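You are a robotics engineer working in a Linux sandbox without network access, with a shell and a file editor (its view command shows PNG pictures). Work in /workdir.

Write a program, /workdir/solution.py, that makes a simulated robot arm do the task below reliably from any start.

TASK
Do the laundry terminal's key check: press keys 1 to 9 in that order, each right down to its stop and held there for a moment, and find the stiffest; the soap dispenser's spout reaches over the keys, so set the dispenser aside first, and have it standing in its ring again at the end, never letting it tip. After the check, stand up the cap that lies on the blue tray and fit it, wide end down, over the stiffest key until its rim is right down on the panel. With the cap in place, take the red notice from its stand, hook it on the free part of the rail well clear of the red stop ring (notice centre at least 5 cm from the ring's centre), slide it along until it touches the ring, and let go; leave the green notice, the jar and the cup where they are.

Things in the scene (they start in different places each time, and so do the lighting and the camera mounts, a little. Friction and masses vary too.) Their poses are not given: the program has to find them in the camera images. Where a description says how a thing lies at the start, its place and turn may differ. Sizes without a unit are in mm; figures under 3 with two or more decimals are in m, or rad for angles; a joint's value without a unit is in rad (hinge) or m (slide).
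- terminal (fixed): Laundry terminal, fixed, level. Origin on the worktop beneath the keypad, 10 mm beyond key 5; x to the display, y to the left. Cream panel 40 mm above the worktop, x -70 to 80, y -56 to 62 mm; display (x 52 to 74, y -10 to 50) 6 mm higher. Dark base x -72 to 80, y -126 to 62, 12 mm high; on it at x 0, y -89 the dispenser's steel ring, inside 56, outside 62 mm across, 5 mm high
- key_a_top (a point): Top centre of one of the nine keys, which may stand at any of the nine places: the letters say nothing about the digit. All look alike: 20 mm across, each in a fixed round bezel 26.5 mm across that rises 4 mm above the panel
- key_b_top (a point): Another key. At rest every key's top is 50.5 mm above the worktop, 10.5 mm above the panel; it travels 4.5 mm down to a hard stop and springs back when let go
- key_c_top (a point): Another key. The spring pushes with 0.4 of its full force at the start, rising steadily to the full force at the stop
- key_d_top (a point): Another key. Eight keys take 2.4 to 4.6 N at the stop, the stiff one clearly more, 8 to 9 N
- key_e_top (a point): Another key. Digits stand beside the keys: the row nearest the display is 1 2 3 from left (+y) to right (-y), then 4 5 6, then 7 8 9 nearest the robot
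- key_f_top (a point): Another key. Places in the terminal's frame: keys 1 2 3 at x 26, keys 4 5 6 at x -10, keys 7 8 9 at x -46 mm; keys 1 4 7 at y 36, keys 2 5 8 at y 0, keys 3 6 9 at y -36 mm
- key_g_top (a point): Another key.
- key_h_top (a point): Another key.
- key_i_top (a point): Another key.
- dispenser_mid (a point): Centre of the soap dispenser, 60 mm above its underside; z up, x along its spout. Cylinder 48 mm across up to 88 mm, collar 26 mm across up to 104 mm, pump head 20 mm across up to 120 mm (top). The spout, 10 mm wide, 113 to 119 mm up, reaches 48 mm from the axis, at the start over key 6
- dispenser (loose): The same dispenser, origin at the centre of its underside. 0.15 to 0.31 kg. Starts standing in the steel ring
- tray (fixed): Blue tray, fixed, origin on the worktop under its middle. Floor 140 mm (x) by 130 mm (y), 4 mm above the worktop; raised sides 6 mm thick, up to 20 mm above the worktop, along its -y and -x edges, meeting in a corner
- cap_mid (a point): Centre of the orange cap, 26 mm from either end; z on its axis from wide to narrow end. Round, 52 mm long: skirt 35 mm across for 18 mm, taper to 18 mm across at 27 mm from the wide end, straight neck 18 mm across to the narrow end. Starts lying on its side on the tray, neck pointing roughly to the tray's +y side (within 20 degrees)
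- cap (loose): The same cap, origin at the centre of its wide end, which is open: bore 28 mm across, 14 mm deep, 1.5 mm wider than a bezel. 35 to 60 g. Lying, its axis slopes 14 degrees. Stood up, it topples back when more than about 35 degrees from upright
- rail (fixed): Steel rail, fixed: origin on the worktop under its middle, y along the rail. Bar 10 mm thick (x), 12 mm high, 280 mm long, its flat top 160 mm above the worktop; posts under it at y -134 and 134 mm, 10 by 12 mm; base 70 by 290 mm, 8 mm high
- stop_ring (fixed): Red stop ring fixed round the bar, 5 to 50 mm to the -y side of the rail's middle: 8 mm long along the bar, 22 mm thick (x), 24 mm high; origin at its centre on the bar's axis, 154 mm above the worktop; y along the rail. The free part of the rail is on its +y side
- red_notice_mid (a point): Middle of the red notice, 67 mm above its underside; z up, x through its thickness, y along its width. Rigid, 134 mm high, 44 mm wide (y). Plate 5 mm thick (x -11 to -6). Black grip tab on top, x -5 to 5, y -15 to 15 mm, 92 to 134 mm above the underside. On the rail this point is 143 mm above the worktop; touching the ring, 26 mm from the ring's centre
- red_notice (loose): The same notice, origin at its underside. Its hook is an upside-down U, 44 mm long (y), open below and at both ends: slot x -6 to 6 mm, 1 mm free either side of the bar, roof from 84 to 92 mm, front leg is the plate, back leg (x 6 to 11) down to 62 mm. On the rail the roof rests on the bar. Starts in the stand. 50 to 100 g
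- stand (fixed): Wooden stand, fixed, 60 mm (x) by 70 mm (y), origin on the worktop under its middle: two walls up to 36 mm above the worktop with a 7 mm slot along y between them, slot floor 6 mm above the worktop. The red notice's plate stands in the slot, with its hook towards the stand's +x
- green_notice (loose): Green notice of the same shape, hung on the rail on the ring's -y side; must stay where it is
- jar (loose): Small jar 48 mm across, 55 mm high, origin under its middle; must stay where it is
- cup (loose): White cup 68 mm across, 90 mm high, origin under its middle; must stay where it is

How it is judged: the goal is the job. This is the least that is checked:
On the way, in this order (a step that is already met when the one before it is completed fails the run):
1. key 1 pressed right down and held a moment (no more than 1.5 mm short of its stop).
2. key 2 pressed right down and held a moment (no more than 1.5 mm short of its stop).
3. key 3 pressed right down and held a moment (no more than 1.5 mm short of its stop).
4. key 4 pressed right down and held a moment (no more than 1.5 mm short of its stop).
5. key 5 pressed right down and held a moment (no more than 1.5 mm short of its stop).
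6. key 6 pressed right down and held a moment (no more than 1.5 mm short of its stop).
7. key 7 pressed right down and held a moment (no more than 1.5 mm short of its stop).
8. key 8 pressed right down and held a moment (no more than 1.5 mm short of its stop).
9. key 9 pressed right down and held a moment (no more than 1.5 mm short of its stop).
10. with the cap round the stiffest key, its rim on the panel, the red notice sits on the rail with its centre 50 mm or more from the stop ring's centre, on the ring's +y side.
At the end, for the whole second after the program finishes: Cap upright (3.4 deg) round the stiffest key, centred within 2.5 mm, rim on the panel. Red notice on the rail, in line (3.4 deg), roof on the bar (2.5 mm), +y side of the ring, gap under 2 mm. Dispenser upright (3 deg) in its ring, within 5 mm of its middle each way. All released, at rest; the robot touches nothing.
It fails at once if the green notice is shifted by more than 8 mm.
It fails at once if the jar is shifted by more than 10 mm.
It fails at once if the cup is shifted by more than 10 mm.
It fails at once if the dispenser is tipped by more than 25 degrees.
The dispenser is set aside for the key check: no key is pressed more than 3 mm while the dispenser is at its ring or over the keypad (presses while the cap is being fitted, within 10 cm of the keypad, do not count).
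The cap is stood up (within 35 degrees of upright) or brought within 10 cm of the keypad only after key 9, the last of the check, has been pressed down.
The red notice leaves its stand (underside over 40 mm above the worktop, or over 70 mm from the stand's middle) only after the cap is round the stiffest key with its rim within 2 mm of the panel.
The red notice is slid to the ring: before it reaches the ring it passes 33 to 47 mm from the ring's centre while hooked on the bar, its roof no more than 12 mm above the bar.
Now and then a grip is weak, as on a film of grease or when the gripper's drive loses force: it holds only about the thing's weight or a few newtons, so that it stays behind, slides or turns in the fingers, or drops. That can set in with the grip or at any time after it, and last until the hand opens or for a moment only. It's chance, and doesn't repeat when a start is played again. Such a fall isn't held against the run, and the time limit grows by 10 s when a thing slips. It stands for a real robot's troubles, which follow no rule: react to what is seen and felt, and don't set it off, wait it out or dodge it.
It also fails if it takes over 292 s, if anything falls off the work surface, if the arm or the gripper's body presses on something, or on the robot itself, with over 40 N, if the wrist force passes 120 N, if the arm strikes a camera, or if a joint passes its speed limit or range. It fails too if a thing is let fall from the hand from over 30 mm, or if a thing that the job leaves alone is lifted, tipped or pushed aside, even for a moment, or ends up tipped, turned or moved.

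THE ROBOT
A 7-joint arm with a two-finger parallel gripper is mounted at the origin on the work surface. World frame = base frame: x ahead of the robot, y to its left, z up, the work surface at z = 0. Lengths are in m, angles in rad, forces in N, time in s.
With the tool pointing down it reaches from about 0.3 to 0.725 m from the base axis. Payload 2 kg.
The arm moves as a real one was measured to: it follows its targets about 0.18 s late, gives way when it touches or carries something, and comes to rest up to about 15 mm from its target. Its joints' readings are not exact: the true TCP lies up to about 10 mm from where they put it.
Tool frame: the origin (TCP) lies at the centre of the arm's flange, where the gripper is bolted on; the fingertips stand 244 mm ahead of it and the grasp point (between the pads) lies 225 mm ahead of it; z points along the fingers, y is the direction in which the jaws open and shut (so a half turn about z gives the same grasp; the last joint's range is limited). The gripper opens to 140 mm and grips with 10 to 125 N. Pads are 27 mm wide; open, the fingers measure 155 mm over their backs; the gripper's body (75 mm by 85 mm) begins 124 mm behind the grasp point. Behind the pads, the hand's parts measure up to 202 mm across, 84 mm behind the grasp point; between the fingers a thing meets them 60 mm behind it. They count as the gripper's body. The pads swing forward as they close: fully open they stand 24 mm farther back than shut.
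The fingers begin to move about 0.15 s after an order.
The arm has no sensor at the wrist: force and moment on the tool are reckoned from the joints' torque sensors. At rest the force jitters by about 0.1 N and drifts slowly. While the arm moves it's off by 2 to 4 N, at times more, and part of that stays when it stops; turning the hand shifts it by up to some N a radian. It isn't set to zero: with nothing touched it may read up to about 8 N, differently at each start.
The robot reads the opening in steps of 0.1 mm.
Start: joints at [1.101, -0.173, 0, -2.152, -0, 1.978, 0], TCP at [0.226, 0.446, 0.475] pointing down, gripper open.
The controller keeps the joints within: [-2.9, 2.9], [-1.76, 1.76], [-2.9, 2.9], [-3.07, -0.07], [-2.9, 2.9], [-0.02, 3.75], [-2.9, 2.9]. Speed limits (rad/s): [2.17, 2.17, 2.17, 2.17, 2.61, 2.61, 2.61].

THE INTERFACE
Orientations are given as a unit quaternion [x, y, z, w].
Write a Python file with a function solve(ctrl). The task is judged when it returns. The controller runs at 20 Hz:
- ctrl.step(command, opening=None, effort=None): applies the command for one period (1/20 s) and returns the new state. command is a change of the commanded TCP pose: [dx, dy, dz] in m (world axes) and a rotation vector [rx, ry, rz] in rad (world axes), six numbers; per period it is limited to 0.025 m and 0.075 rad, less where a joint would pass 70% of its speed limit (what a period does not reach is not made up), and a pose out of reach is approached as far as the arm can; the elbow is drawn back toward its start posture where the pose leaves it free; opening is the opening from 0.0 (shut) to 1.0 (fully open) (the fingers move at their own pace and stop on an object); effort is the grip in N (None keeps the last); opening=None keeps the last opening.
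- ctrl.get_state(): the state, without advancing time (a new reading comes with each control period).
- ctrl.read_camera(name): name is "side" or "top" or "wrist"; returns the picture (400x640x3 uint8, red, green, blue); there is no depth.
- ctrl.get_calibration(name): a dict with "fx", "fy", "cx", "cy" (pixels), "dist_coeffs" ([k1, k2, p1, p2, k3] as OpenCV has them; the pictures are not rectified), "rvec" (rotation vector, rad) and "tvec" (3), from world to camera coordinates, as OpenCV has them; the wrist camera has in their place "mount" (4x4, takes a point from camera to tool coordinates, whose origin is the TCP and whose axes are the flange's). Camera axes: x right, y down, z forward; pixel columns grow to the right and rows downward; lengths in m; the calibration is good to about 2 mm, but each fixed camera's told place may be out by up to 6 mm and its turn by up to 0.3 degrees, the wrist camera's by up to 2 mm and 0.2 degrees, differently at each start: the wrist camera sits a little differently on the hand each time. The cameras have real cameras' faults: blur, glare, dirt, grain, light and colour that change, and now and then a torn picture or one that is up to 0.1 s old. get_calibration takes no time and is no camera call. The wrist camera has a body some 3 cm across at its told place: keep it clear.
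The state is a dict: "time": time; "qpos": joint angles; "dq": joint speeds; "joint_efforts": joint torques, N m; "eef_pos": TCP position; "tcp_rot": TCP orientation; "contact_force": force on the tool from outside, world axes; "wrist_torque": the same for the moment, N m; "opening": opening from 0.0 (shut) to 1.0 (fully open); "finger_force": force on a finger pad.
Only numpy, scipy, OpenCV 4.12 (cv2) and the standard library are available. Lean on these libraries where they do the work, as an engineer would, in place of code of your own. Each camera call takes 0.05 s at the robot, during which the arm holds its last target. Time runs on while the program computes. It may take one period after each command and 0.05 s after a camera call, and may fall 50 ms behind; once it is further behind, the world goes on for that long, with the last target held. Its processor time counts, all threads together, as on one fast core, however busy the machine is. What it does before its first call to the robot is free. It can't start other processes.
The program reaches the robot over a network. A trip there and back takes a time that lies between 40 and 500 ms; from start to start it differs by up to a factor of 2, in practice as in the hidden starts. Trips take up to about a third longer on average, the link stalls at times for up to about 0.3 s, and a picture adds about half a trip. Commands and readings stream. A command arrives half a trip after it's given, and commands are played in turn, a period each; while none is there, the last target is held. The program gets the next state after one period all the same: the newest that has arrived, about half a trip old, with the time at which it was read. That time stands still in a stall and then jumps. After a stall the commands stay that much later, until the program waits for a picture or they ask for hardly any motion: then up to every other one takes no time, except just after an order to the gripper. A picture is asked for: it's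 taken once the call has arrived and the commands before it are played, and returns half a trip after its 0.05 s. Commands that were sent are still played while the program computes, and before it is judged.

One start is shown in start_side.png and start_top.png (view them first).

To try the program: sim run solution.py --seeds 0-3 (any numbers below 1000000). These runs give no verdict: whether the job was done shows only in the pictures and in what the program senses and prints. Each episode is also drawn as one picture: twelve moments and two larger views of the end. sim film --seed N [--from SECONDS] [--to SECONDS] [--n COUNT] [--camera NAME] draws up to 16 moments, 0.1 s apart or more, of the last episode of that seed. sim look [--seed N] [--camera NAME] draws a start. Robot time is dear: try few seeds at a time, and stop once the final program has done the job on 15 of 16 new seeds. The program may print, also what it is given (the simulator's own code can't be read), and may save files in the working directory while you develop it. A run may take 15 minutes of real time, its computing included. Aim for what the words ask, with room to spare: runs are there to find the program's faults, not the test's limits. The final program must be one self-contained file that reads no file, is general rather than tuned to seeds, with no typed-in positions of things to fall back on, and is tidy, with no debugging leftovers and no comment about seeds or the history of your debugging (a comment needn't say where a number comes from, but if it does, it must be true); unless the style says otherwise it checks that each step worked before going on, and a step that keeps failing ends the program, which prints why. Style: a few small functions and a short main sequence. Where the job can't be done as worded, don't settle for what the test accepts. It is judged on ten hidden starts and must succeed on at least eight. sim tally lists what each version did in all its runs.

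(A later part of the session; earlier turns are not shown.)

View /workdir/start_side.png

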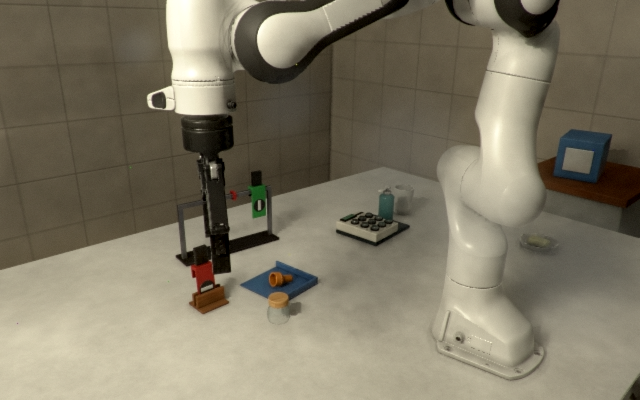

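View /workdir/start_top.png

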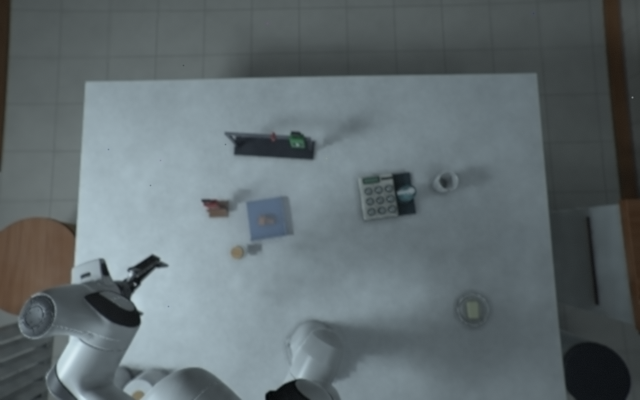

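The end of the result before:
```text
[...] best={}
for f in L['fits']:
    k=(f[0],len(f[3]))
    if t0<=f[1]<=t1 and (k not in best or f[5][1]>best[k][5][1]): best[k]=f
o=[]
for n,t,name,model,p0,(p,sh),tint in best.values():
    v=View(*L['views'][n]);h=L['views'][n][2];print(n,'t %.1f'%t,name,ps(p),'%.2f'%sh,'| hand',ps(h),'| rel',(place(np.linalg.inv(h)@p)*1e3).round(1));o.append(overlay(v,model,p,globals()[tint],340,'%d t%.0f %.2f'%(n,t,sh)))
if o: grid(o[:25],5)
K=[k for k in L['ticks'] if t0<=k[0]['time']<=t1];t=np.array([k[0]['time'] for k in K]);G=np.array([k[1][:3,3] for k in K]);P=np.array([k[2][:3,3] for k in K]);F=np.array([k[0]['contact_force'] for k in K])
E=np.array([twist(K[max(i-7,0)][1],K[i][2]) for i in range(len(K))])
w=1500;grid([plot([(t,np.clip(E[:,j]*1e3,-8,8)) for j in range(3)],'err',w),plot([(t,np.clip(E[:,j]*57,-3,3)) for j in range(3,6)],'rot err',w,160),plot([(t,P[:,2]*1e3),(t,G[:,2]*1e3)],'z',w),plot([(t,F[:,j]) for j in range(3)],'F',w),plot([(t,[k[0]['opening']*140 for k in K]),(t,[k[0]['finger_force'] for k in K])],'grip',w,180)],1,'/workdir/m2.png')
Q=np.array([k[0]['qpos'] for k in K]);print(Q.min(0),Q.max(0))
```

```bash
cd /workdir && python3 dev/show.py c86e 149 190; sim film --seed 106 --from 160 --to 186 --n 16 --camera wrist; cat dev/hook.py
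```

View /workdir/m.png

View /workdir/m2.png

View /workdir/pics/film_31_106.png

```text
23 t 153.1 ['DISPENSER'] [ 395.3 -363.3    4.7] yaw 88.3 0.72 | hand [ 393.9 -363.2  161.2] yaw 89.8 | rel [ -0.3   1.6 156.5]
24 t 157.2 ['DISPENSER'] [ 396.5 -360.1    4.7] yaw 88.3 0.66 | hand [ 395.6 -363.    75.5] yaw 89.1 | rel [ 2.7  0.9 70.8]
26 t 162.5 ['TERMINAL'] [ 541.2 -274.3    4.7] yaw -1.3 0.51 | hand [ 539.  -359.   102.3] yaw 88.8 | rel [84.2  0.4 98. ]
26 t 162.5 ['DISPENSER'] [ 540.  -357.    31.5] yaw 88.0 0.67 | hand [ 539.  -359.   102.3] yaw 88.8 | rel [ 1.6  0.9 70.8]
27 t 167.6 ['DISPENSER'] [ 538.5 -352.2   16.7] yaw 88.0 0.58 | hand [ 537.9 -365.1  178. ] yaw 88.7 | rel [ 12.9   0.2 161.2]
28 t 167.8 ['TERMINAL'] [ 540.6 -268.     4.7] yaw -1.3 0.64 | hand [ 537.9 -365.1  178. ] yaw 88.7 | rel [ 97.1   0.3 173.2]
29 t 171.0 ['DISPENSER'] [ 538.9 -351.5   16.7] yaw 88.0 0.59 | hand [ 540.  -352.8  171.7] yaw 89.0 | rel [  1.5  -1.3 155. ]
30 t 174.4 ['DISPENSER'] [ 539.8 -349.2   16.7] yaw 88.0 0.41 | hand [ 539.4 -351.5   86.7] yaw 89.0 | rel [ 2.2  0.3 70. ]
32 t 177.5 ['TERMINAL'] [ 540.9 -274.     4.7] yaw -1.3 0.55 | hand [ 537.5 -359.7  102.1] yaw 88.5 | rel [85.9  1.5 97.2]
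32 t 177.5 ['DISPENSER'] [ 537.6 -357.6   32.1] yaw 87.5 0.45 | hand [ 537.5 -359.7  102.1] yaw 88.5 | rel [ 2.3  0.2 70. ]
33 t 182.7 ['DISPENSER'] [ 537.6 -368.6   16.7] yaw 87.5 0.29 | hand [ 538.3 -365.3  174. ] yaw 88.6 | rel [ -2.7  -0.2 157.3]
34 t 182.9 ['DISPENSER'] [ 544.2 -337.5   16.7] yaw 87.5 0.26 | hand [ 538.3 -365.3  174. ] yaw 88.6 | rel [ 28.6   5.6 157.2]
35 t 183.1 ['DISPENSER'] [ 544.5 -337.5   16.7] yaw 87.5 0.25 | hand [ 538.3 -365.3  174.1] yaw 88.6 | rel [ 28.6   6.  157.2]
36 t 186.2 ['DISPENSER'] [ 545.1 -337.3   16.7] yaw 87.5 0.28 | hand [ 538.  -360.1  186.6] yaw 88.8 | rel [ 23.7   6.9 169.7]
37 t 186.4 ['DISPENSER'] [ 544.1 -336.6   16.7] yaw 87.5 0.28 | hand [ 537.9 -359.9  187.4] yaw 88.8 | rel [ 24.4   5.9 170.5]
38 t 186.7 ['DISPENSER'] [ 544.3 -337.3   16.7] yaw 87.5 0.24 | hand [ 537.8 -359.8  187.2] yaw 88.8 | rel [ 23.5   6.3 170.3]
39 t 189.9 ['DISPENSER'] [ 544.7 -336.7   16.7] yaw 87.5 0.26 | hand [ 537.3 -358.9  187.1] yaw 88.8 | rel [ 23.    7.4 170.3]
[-0.7175  0.0024 -0.0955 -2.2474 -0.0078  1.8506 -2.3129] [-0.3942  0.4331  0.0294 -1.5717  0.009   2.3961 -0.3636]
picture: /workdir/pics/part_6_106.png

# ---- development logging
import pickle as _pk, time as _tm, traceback as _tb, hashlib as _h
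_L=dict(ticks=[],views=[],fits=[],marks=[],ret=[]);_A=[]
def _wrap():
    G=globals();tk=Arm.tick;ft=View.fit;lk=look
    def tick(s,*a,**k):
        if not _A:_A.append(s)
        try: tk(s,*a,**k)
        finally: _L['ticks'].append((s.state,s.goal,s.pose,s.trim,s.push,s.sent,s.lean))
    Arm.tick=tick
    vi=View.__init__
    def init(s,pic,cal,hand=None,width=0):
        vi(s,pic,cal,hand,width);s.n=len(_L['views']);_L['views'].append((pic,cal,hand,width))
    View.__init__=init
    def fit(s,model,pose,free=(0,1,5),tint=all_colours,*a,**k):
        r=ft(s,model,pose,free,tint,*a,**k);_L['fits'].append((s.n,_A[0].state['time'] if _A else 0,[n for n,v in G.items() if v is model],model,pose,r,tint.__name__));return r
    View.fit=fit
    def mark(n):
        f=G[n]
        def g(*a,**k):
            t=a[0].state['time'];r=None
            try: r=f(*a,**k);return r
            finally: _L['marks'].append((n,t,a[0].state['time'],None))
        g.__name__=n;G[n]=g
    for n in 'survey_terminal move_dispenser press_key check_keys lay_cap_out stand_cap_up fit_cap seat_cap find_cap survey_rail take_notice hook_notice slide_notice right_notice pick_cap'.split():
        if n in G: mark(n)
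def _after(n,fn):
    f=globals()[n]
    def g(*a,**k):
        r=f(*a,**k);print('  .',n,fn(r,*a));return r
    g.__name__=n;globals()[n]=g
np.set_printoptions(precision=2,suppress=True)
_after('seat_cap',lambda r,arm,s:(bool(r),place(np.linalg.inv(s)@arm.pose)*1e3))
_after('gap_to_ring',lambda r,arm,site:(round(float(r)*1e3,2),rail_offset(site,site.notice)*1e3))
_after('hook_notice',lambda r,arm,site,g:rail_offset(site,g.pose)*1e3)
_after('slide_notice',lambda r,arm,site,g:(bool(r),rail_offset(site,g.pose)*1e3))
_after('check_cap_down',lambda r,arm,site,k:round(1e3*(arm.goal[2,3]-.03-.019-.046-site.key_stops[k]),2))
_after('carry_dispenser',lambda r,arm,site,g,s:round(1e3*(g.pose[2,3]-site.ground(place(g.pose))[2]),1))
_after('move_dispenser',lambda r,arm,site,t,tol:apply(np.linalg.inv(site.terminal),place(site.dispenser))[:2]*1e3-t)
_wrap();_solve=solve
def solve(ctrl):
    try:_solve(ctrl)
    except Exception: print(_tb.format_exc())
    finally:
        n=_h.md5(np.asarray(ctrl.get_calibration('top')['tvec']).tobytes()).hexdigest()[:4]
        print('LOG',n,' '.join('%s %.0f-%.0f'%m[:3] for m in _L['marks'] if m[0]!='press_key'))
        _pk.dump(_L,open('/workdir/data/%s.pkl'%n,'wb'))
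```

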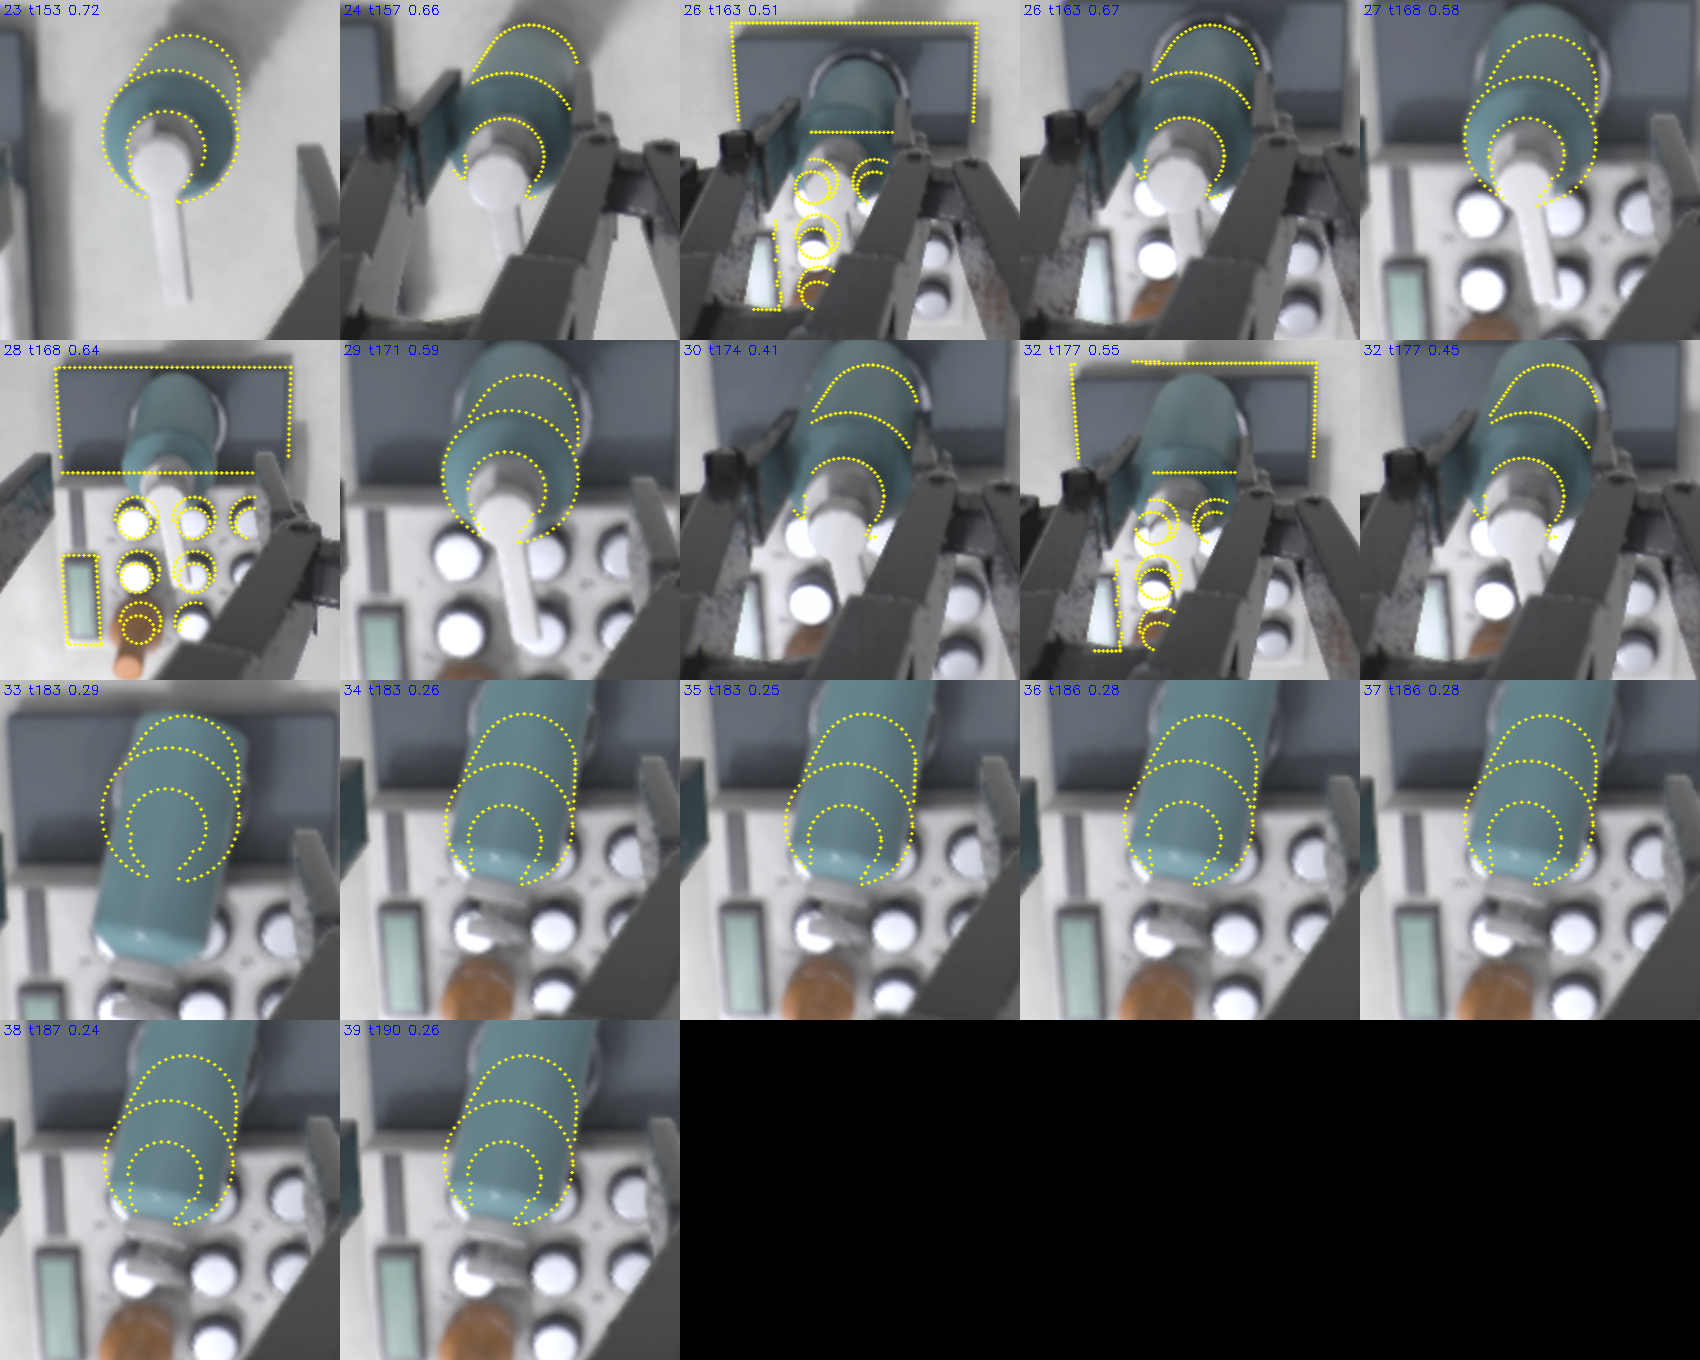

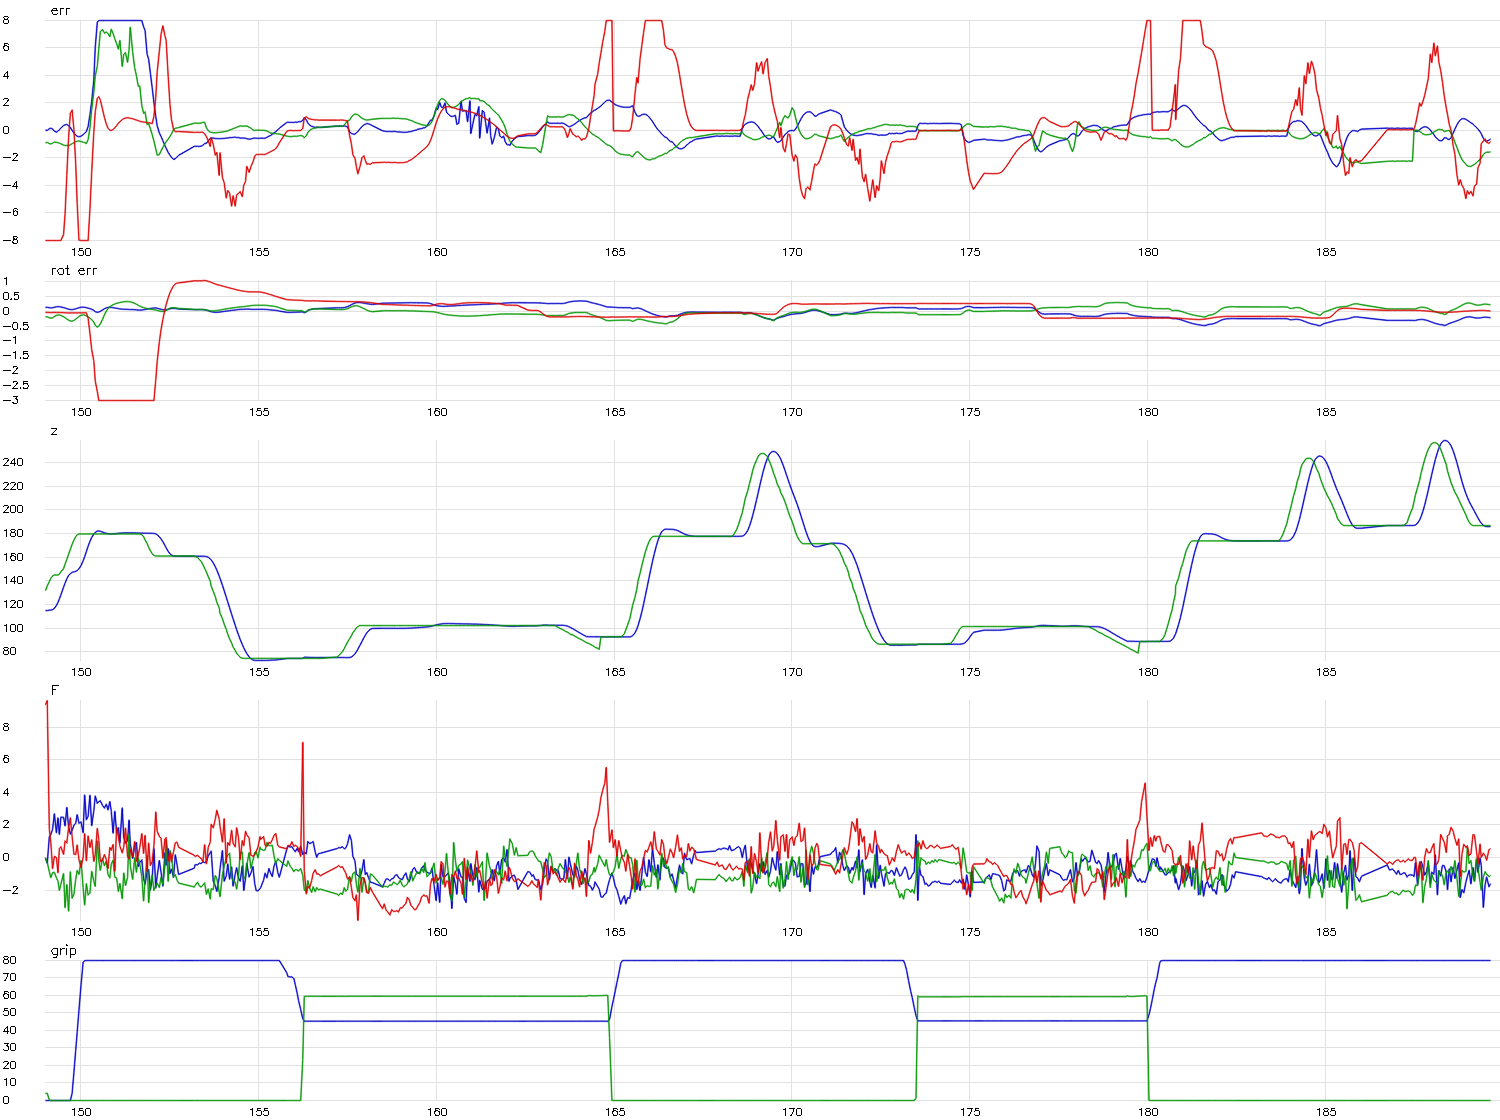

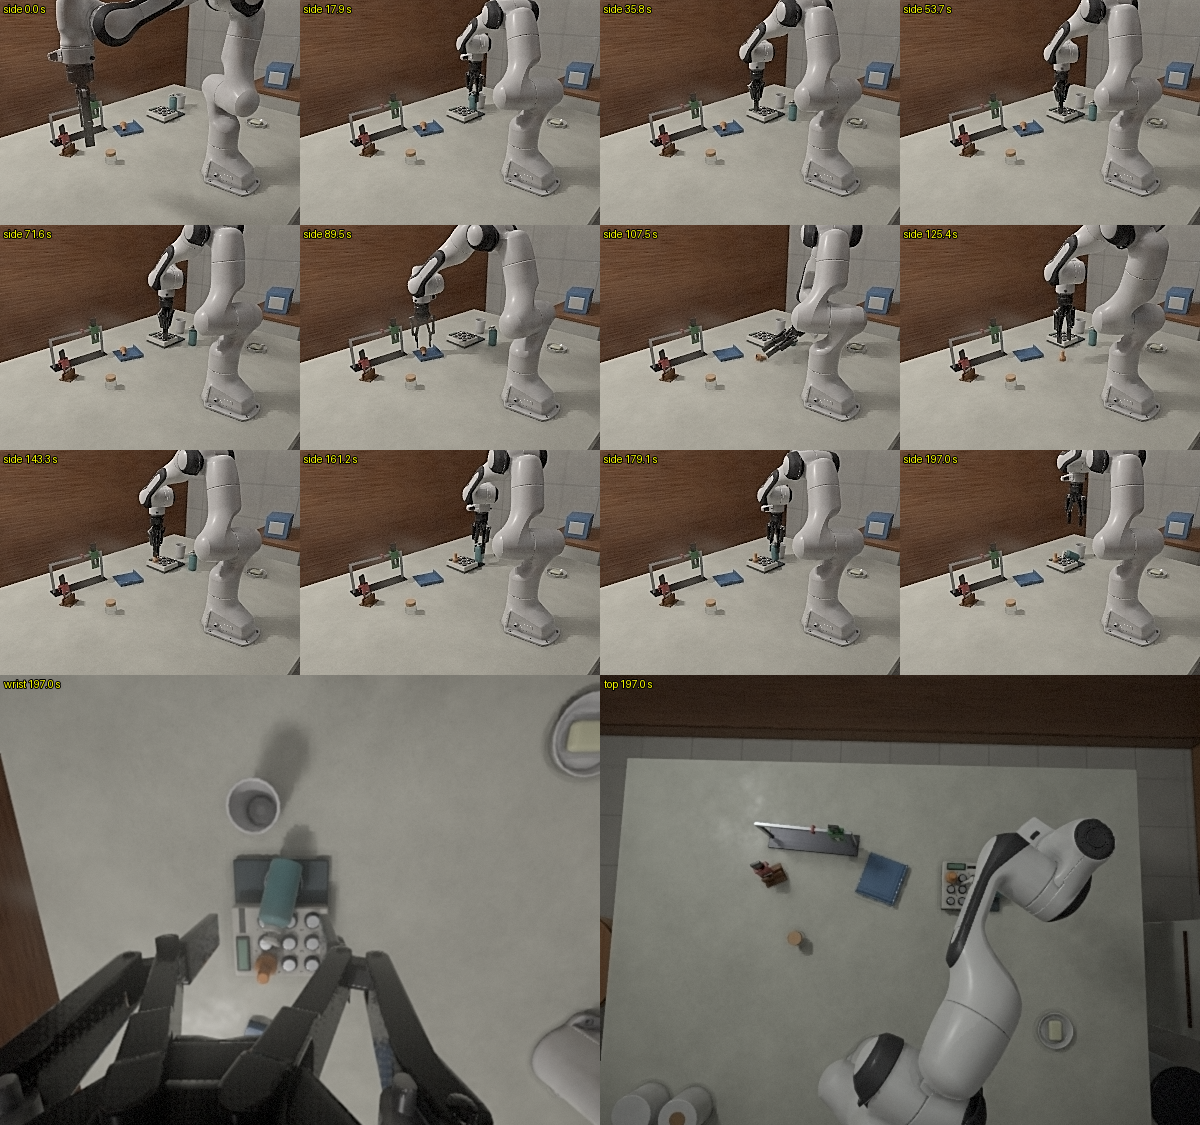

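```bash
cd /workdir && cat > dev/r1.py <<'E'
from lib import *
import os
for f in sorted(glob.glob('data/????.pkl'),key=os.path.getmtime):
    L=pickle.load(open(f,'rb'))
    if not isinstance(L,dict) or 'fits' not in L: continue
    best={}
    for x in L['fits']:
        if x[2] and x[2][0] in('TERMINAL','DISPENSER'):
            k=(x[0],x[2][0])
            if k not in best or x[5][1]>best[k][5][1]: best[k]=x
    print(f);ref=None
    for n,t,name,model,p0,(p,sh),tint in best.values():
        h=L['views'][n][2]
        q=apply(p,[0,-.089,.012]) if name[0]=='TERMINAL' else place(p)
        if ref is None: ref=q;R=p[:3,:3]
        d=R.T@(q-ref)*1e3
        if abs(d[:2]).max()<30: print('  t%5.0f %-9s'%(t,name[0]),d.round(1),'%.2f'%sh,'hand',(R.T@(place(h)-ref)*1e3).round(1),'yaw %.0f'%np.degrees(yaw_of(h)))
E
python3 dev/r1.py
```

```text
data/8fc6.pkl
  t    9 TERMINAL  [0. 0. 0.] 0.89 hand [ 10.3 103.3 183.5] yaw 78
  t   12 DISPENSER [-1.3  4.8  0. ] 0.35 hand [  1.1  -0.  150.1] yaw 80
  t   16 DISPENSER [-0.2  6.9  0. ] 0.37 hand [-1.6  6.3 70.5] yaw 79
  t   18 DISPENSER [-0.4  6.8 12.9] 0.36 hand [-1.4  6.7 83.4] yaw 80
  t   33 TERMINAL  [ 1.3  2.3 -0.5] 0.93 hand [ 49.1 111.   89.3] yaw -10
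data/old3.pkl
  t   10 TERMINAL  [0. 0. 0.] 0.89 hand [  9.7  97.5 182.2] yaw 90
data/6cc3.pkl
  t    8 TERMINAL  [0. 0. 0.] 0.89 hand [  9.8  97.5 181.4] yaw 90
  t   11 DISPENSER [-1.5  0.6  0. ] 0.80 hand [  1.3   0.2 150.3] yaw 92
  t   15 DISPENSER [-0.4  2.4  0. ] 0.67 hand [-1.5  0.8 71. ] yaw 92
  t   29 TERMINAL  [0.7 1.9 1.4] 0.90 hand [ 51.7 107.9  88.1] yaw 2
  t  131 TERMINAL  [-0.5  1.3 -0.7] 0.94 hand [57.4 56.8 98.4] yaw 2
  t  133 TERMINAL  [-0.2  2.1 -0.4] 0.93 hand [58.3 56.8 80.1] yaw 2
  t  136 TERMINAL  [ 0.7  1.6 -0.4] 0.93 hand [-50.8  91.5  99.6] yaw 2
  t  139 TERMINAL  [ 0.9  2.3 -0.4] 0.93 hand [-49.7  90.2  87.1] yaw 2
  t  141 TERMINAL  [ 0.8  2.4 -0.4] 0.95 hand [-50.4  90.3  86.5] yaw 2
  t  144 TERMINAL  [ 0.9  2.4 -0.4] 0.91 hand [-49.6  90.2  87.5] yaw 2
  t  147 TERMINAL  [ 0.7  2.5 -0.4] 0.91 hand [-49.1  90.9  85.9] yaw 2
  t  148 TERMINAL  [ 0.9  2.4 -0.4] 0.93 hand [-49.9  92.1  87.2] yaw 2
  t  151 TERMINAL  [ 1.   2.4 -0.4] 0.94 hand [-50.   92.2  86.6] yaw 2
  t  154 TERMINAL  [ 1.   2.4 -0.4] 0.93 hand [-50.   92.2  87.2] yaw 2
  t  157 TERMINAL  [ 0.9  2.4 -0.4] 0.94 hand [-51.2  91.5  86.5] yaw 2
  t  159 TERMINAL  [ 0.9  2.3 -0.4] 0.92 hand [-49.9  90.   87.3] yaw 2
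  t  162 TERMINAL  [ 0.9  2.4 -0.4] 0.93 hand [-49.9  90.   86. ] yaw 2
  t  164 TERMINAL  [ 1.   2.3 -0.4] 0.94 hand [-49.   91.5  87.2] yaw 2
  t  168 TERMINAL  [ 1.   2.4 -0.4] 0.95 hand [-49.4  92.5  86.6] yaw 2
  t  170 TERMINAL  [ 0.7  2.4 -0.4] 0.94 hand [-50.4  92.9  87.2] yaw 2
  t  173 TERMINAL  [ 1.1  2.4 -0.4] 0.94 hand [-50.6  93.   86.3] yaw 2
  t  175 TERMINAL  [ 0.9  2.4 -0.4] 0.92 hand [-50.8  90.2  87.4] yaw 2
  t  178 TERMINAL  [ 0.9  2.4 -0.4] 0.92 hand [-50.9  90.2  85.8] yaw 2
  t  180 TERMINAL  [ 0.8  2.4 -0.4] 0.90 hand [-49.1  89.3  87.2] yaw 2
data/0238.pkl
  t    9 TERMINAL  [0. 0. 0.] 0.90 hand [  6.4 104.6 184.7] yaw 78
  t   12 DISPENSER [0.2 2.5 0. ] 0.82 hand [  2.4  -0.1 149.4] yaw 80
  t   16 DISPENSER [0.7 4.9 0. ] 0.60 hand [ 0.   3.  70.9] yaw 79
  t   86 TERMINAL  [-1.1  2.2 -1.2] 0.95 hand [62.9 54.6 77.9] yaw -11
  t   89 TERMINAL  [-1.4  2.2 -1.2] 0.96 hand [-12.9  54.6  95.5] yaw -11
  t   91 TERMINAL  [-0.9  2.4 -1.2] 0.94 hand [-13.   53.7  85.9] yaw -11
  t  161 DISPENSER [ 0.5 -1.9 -1.2] 0.81 hand [ -0.7  -3.4 150.2] yaw 80
data/8863.pkl
  t    9 TERMINAL  [0. 0. 0.] 0.86 hand [  5.5 103.2 183.6] yaw 84
  t   64 TERMINAL  [-2.3  4.2 -2. ] 0.89 hand [62.1 54.9 79.3] yaw -6
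  t   67 TERMINAL  [-0.9  3.8 -2. ] 0.81 hand [ 21.1 129.1  95.7] yaw -6
data/01d3.pkl
  t    9 TERMINAL  [0. 0. 0.] 0.88 hand [ 15.6 104.5 182. ] yaw 96
  t   12 DISPENSER [ 0.2  0.6 -0. ] 0.81 hand [  1.7  -0.5 156. ] yaw 97
  t   16 DISPENSER [ 1.4  2.8 -0. ] 0.68 hand [ 1.1  0.4 70.3] yaw 97
  t   30 TERMINAL  [1.8 2.4 1.5] 0.93 hand [45.3 86.3 97.9] yaw 7
  t  129 TERMINAL  [ 1.2  2.9 -0.4] 0.92 hand [63.3 57.1 80.7] yaw 7
  t  133 TERMINAL  [ 2.1  2.3 -0.4] 0.82 hand [-11.3 129.1  98.5] yaw 7
  t  162 DISPENSER [-1.7  0.6 -0.4] 0.79 hand [  0.8  -1.8 155.8] yaw 97
data/ad3d.pkl
  t    8 TERMINAL  [0. 0. 0.] 0.91 hand [  5.7  97.3 182.2] yaw 78
  t   11 DISPENSER [-3.7  2.5 -0. ] 0.75 hand [  1.3  -0.5 154.6] yaw 78
  t   15 DISPENSER [-3.1  4.3 -0. ] 0.57 hand [-3.1  3.4 69.9] yaw 78
  t   31 TERMINAL  [-0.1  0.9 -1. ] 0.94 hand [45.2 87.4 97.7] yaw -13
  t  132 TERMINAL  [-0.6  1.8 -2.1] 0.94 hand [62.7 56.7 77. ] yaw -12
  t  135 TERMINAL  [ 0.7  2.  -2.1] 0.85 hand [-11.  126.5  95.2] yaw -12
  t  163 DISPENSER [-0.  -1.8 -2.1] 0.84 hand [ -0.5  -3.5 152.9] yaw 78
data/c88f.pkl
  t    9 TERMINAL  [0. 0. 0.] 0.88 hand [  8.4  99.1 181.4] yaw 90
  t   12 DISPENSER [0.6 0.3 0. ] 0.83 hand [  0.6   0.1 155.8] yaw 91
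  t   15 DISPENSER [1.5 1.9 0. ] 0.68 hand [ 1.2  0.3 70. ] yaw 91
  t   33 TERMINAL  [-1.9  2.  -2.6] 0.95 hand [17.8 43.5 98.6] yaw -60
  t  140 TERMINAL  [-1.7  2.8 -1.7] 0.90 hand [60.2 55.4 76.9] yaw -59
  t  143 TERMINAL  [-0.6  2.9 -1.7] 0.88 hand [-46.4  91.1  94.6] yaw -59
  t  174 DISPENSER [ 0.1 -1.8 -1.7] 0.88 hand [ -1.1  -2.6 154.7] yaw 90
data/3a44.pkl
  t   10 TERMINAL  [0. 0. 0.] 0.91 hand [  6.9 103.7 179.4] yaw 90
  t   13 DISPENSER [-0.5  0.6  0. ] 0.64 hand [  1.7  -0.8 155.7] yaw 87
  t   16 DISPENSER [-0.1  2.7  0. ] 0.60 hand [-0.1  0.8 70. ] yaw 87
  t   34 TERMINAL  [ 0.1  1.8 -0.8] 0.94 hand [44.9 91.2 98.3] yaw -4
  t  137 TERMINAL  [-0.4  2.2 -1.3] 0.92 hand [62.9 55.8 78.6] yaw -4
  t  141 TERMINAL  [ 0.3  1.7 -1.3] 0.84 hand [-46.6  56.2  96.2] yaw -4
  t  184 DISPENSER [ 0.3 -1.4 -1.3] 0.69 hand [  0.8  -2.  154.8] yaw 87
data/e4dd.pkl
  t    8 TERMINAL  [0. 0. 0.] 0.89 hand [  6.8  98.  181.7] yaw 96
  t   12 DISPENSER [-1.1  0.4  0. ] 0.89 hand [  1.6   0.9 155.8] yaw 97
  t   15 DISPENSER [0.6 2.1 0. ] 0.65 hand [-0.6  0.5 69.9] yaw 97
  t   29 TERMINAL  [ 0.1  1.1 -0.1] 0.95 hand [45.6 88.9 98.2] yaw 5
  t   74 TERMINAL  [-0.4  1.6 -1.1] 0.94 hand [63.2 56.  78.1] yaw 7
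  t   77 TERMINAL  [-0.1  1.3 -1.1] 0.96 hand [23.3 56.2 96.1] yaw 7
  t  105 DISPENSER [-0.2 -2.  -1.1] 0.87 hand [ -1.9  -3.1 154.8] yaw 97
data/915b.pkl
  t   10 TERMINAL  [0. 0. 0.] 0.90 hand [  7.4  99.4 181.1] yaw 84
  t   13 DISPENSER [-1.4  2.8 -0. ] 0.88 hand [  1.5  -2.2 151.4] yaw 83
  t   18 DISPENSER [-0.4  4.  -0. ] 0.63 hand [-1.4  2.7 70.9] yaw 83
  t   31 TERMINAL  [-0.5  0.6 -0.7] 0.97 hand [46.9 87.4 98.2] yaw -8
  t  134 TERMINAL  [-1.   1.  -1.4] 0.94 hand [62.  57.2 78.1] yaw -7
  t  137 TERMINAL  [-0.6  0.5 -1.4] 0.95 hand [23.1 56.7 96. ] yaw -7
  t  165 DISPENSER [-0.1 -2.9 -1.4] 0.86 hand [ -1.6  -3.8 155.1] yaw 83
data/764f.pkl
  t   10 TERMINAL  [0. 0. 0.] 0.90 hand [  1.2 100.4 183.4] yaw 85
  t   13 DISPENSER [-0.8 -0.6 -0. ] 0.83 hand [  1.6  -0.1 155.1] yaw 81
  t   17 DISPENSER [ 1.6  1.  -0. ] 0.63 hand [-0.2 -0.6 70. ] yaw 81
  t   22 TERMINAL  [-0.5  2.4 -0. ] 0.71 hand [-142.2   -0.2   85.2] yaw 81
  t   29 TERMINAL  [-1.8  0.1 -0. ] 0.80 hand [-142.9    0.2  141.8] yaw 81
  t   33 TERMINAL  [ 0.1 -1.6  1.2] 0.96 hand [44.3 88.  97.4] yaw -9
  t  162 TERMINAL  [-0.6 -0.9 -1.3] 0.95 hand [61.3 53.6 80.2] yaw -9
  t  165 TERMINAL  [-0.5 -1.3 -1.3] 0.96 hand [20.6 56.3 98.2] yaw -9
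  t  201 TERMINAL  [ 0.6  2.9 -1.3] 0.61 hand [-1.3 -5.6 84.5] yaw 81
  t  201 DISPENSER [ 0.4 -2.7 13.4] 0.67 hand [-1.3 -5.6 84.5] yaw 81
  t  208 DISPENSER [-0.1  1.6 -1.3] 0.80 hand [ -1.1   0.  155.1] yaw 81
  t  208 TERMINAL  [-1.  -0.5 -1.3] 0.75 hand [ -1.1   0.  155.1] yaw 81
data/0bcd.pkl
  t    9 TERMINAL  [0. 0. 0.] 0.89 hand [ -3.6  96.5 184.1] yaw 78
data/290b.pkl
  t    8 TERMINAL  [0. 0. 0.] 0.93 hand [  1.  106.  181.4] yaw 84
data/c86e.pkl
  t   10 TERMINAL  [0. 0. 0.] 0.88 hand [  5.   98.6 181.5] yaw 90
  t   13 DISPENSER [-0.  -0.1 -0. ] 0.76 hand [  1.7   0.3 156. ] yaw 89
  t   16 DISPENSER [ 1.3  1.2 -0. ] 0.66 hand [ 0.5 -0.  70.1] yaw 89
  t   21 TERMINAL  [-3.3 -7.1  0. ] 0.58 hand [-141.7   -0.1   85.1] yaw 89
  t   28 TERMINAL  [-1.6 -8.5  0. ] 0.51 hand [-144.    -9.   142.6] yaw 89
  t   32 TERMINAL  [-0.1  1.6  0.4] 0.93 hand [44.8 79.2 98.1] yaw -1
  t  137 TERMINAL  [-0.7  2.4 -1.6] 0.92 hand [62.6 56.3 78.1] yaw -1
  t  140 TERMINAL  [ 0.6  1.7 -1.6] 0.82 hand [ 22.  130.4  96. ] yaw -1
  t  163 TERMINAL  [-0.3 -6.6 -1.6] 0.51 hand [-0.6 -2.3 84. ] yaw 89
  t  163 DISPENSER [ 0.3 -0.3 13.2] 0.67 hand [-0.6 -2.3 84. ] yaw 89
  t  168 DISPENSER [-1.3  4.5 -1.6] 0.58 hand [ -1.6  -8.4 159.7] yaw 89
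  t  168 TERMINAL  [-1.1 -0.4 -1.6] 0.64 hand [ -1.6  -8.4 159.7] yaw 89
  t  171 DISPENSER [-0.9  5.2 -1.6] 0.59 hand [  0.2   3.9 153.4] yaw 89
  t  174 DISPENSER [-0.   7.5 -1.6] 0.41 hand [-0.4  5.2 68.4] yaw 89
  t  177 TERMINAL  [-0.6 -6.3 -1.6] 0.55 hand [-2.1 -3.1 83.8] yaw 89
  t  177 DISPENSER [-2.1 -0.9 13.8] 0.45 hand [-2.1 -3.1 83.8] yaw 89
  t  183 DISPENSER [ -1.8 -12.   -1.6] 0.29 hand [ -1.2  -8.6 155.7] yaw 89
  t  183 DISPENSER [ 4.1 19.3 -1.6] 0.26 hand [ -1.2  -8.6 155.7] yaw 89
  t  183 DISPENSER [ 4.4 19.3 -1.6] 0.25 hand [ -1.2  -8.6 155.7] yaw 89
  t  186 DISPENSER [ 4.9 19.5 -1.6] 0.28 hand [ -1.6  -3.4 168.3] yaw 89
  t  186 DISPENSER [ 4.  20.2 -1.6] 0.28 hand [ -1.7  -3.3 169.1] yaw 89
  t  187 DISPENSER [ 4.1 19.5 -1.6] 0.24 hand [ -1.9  -3.2 168.9] yaw 89
  t  190 DISPENSER [ 4.6 20.1 -1.6] 0.26 hand [ -2.3  -2.2 168.8] yaw 89
  t  190 DISPENSER [ 4.2 19.7 -1.6] 0.26 hand [ -2.3  -2.  168.9] yaw 89
  t  190 DISPENSER [ 4.2 19.8 -1.6] 0.28 hand [ -2.3  -2.  168.9] yaw 89
  t  193 DISPENSER [ 4.6 19.7 -1.6] 0.21 hand [ -2.1  -1.4 168.4] yaw 89
  t  194 DISPENSER [ 4.3 19.7 -1.6] 0.28 hand [ -1.9  -1.4 168.9] yaw 89
  t  194 DISPENSER [ 4.5 19.6 -1.6] 0.25 hand [ -1.9  -1.4 168.9] yaw 89
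```

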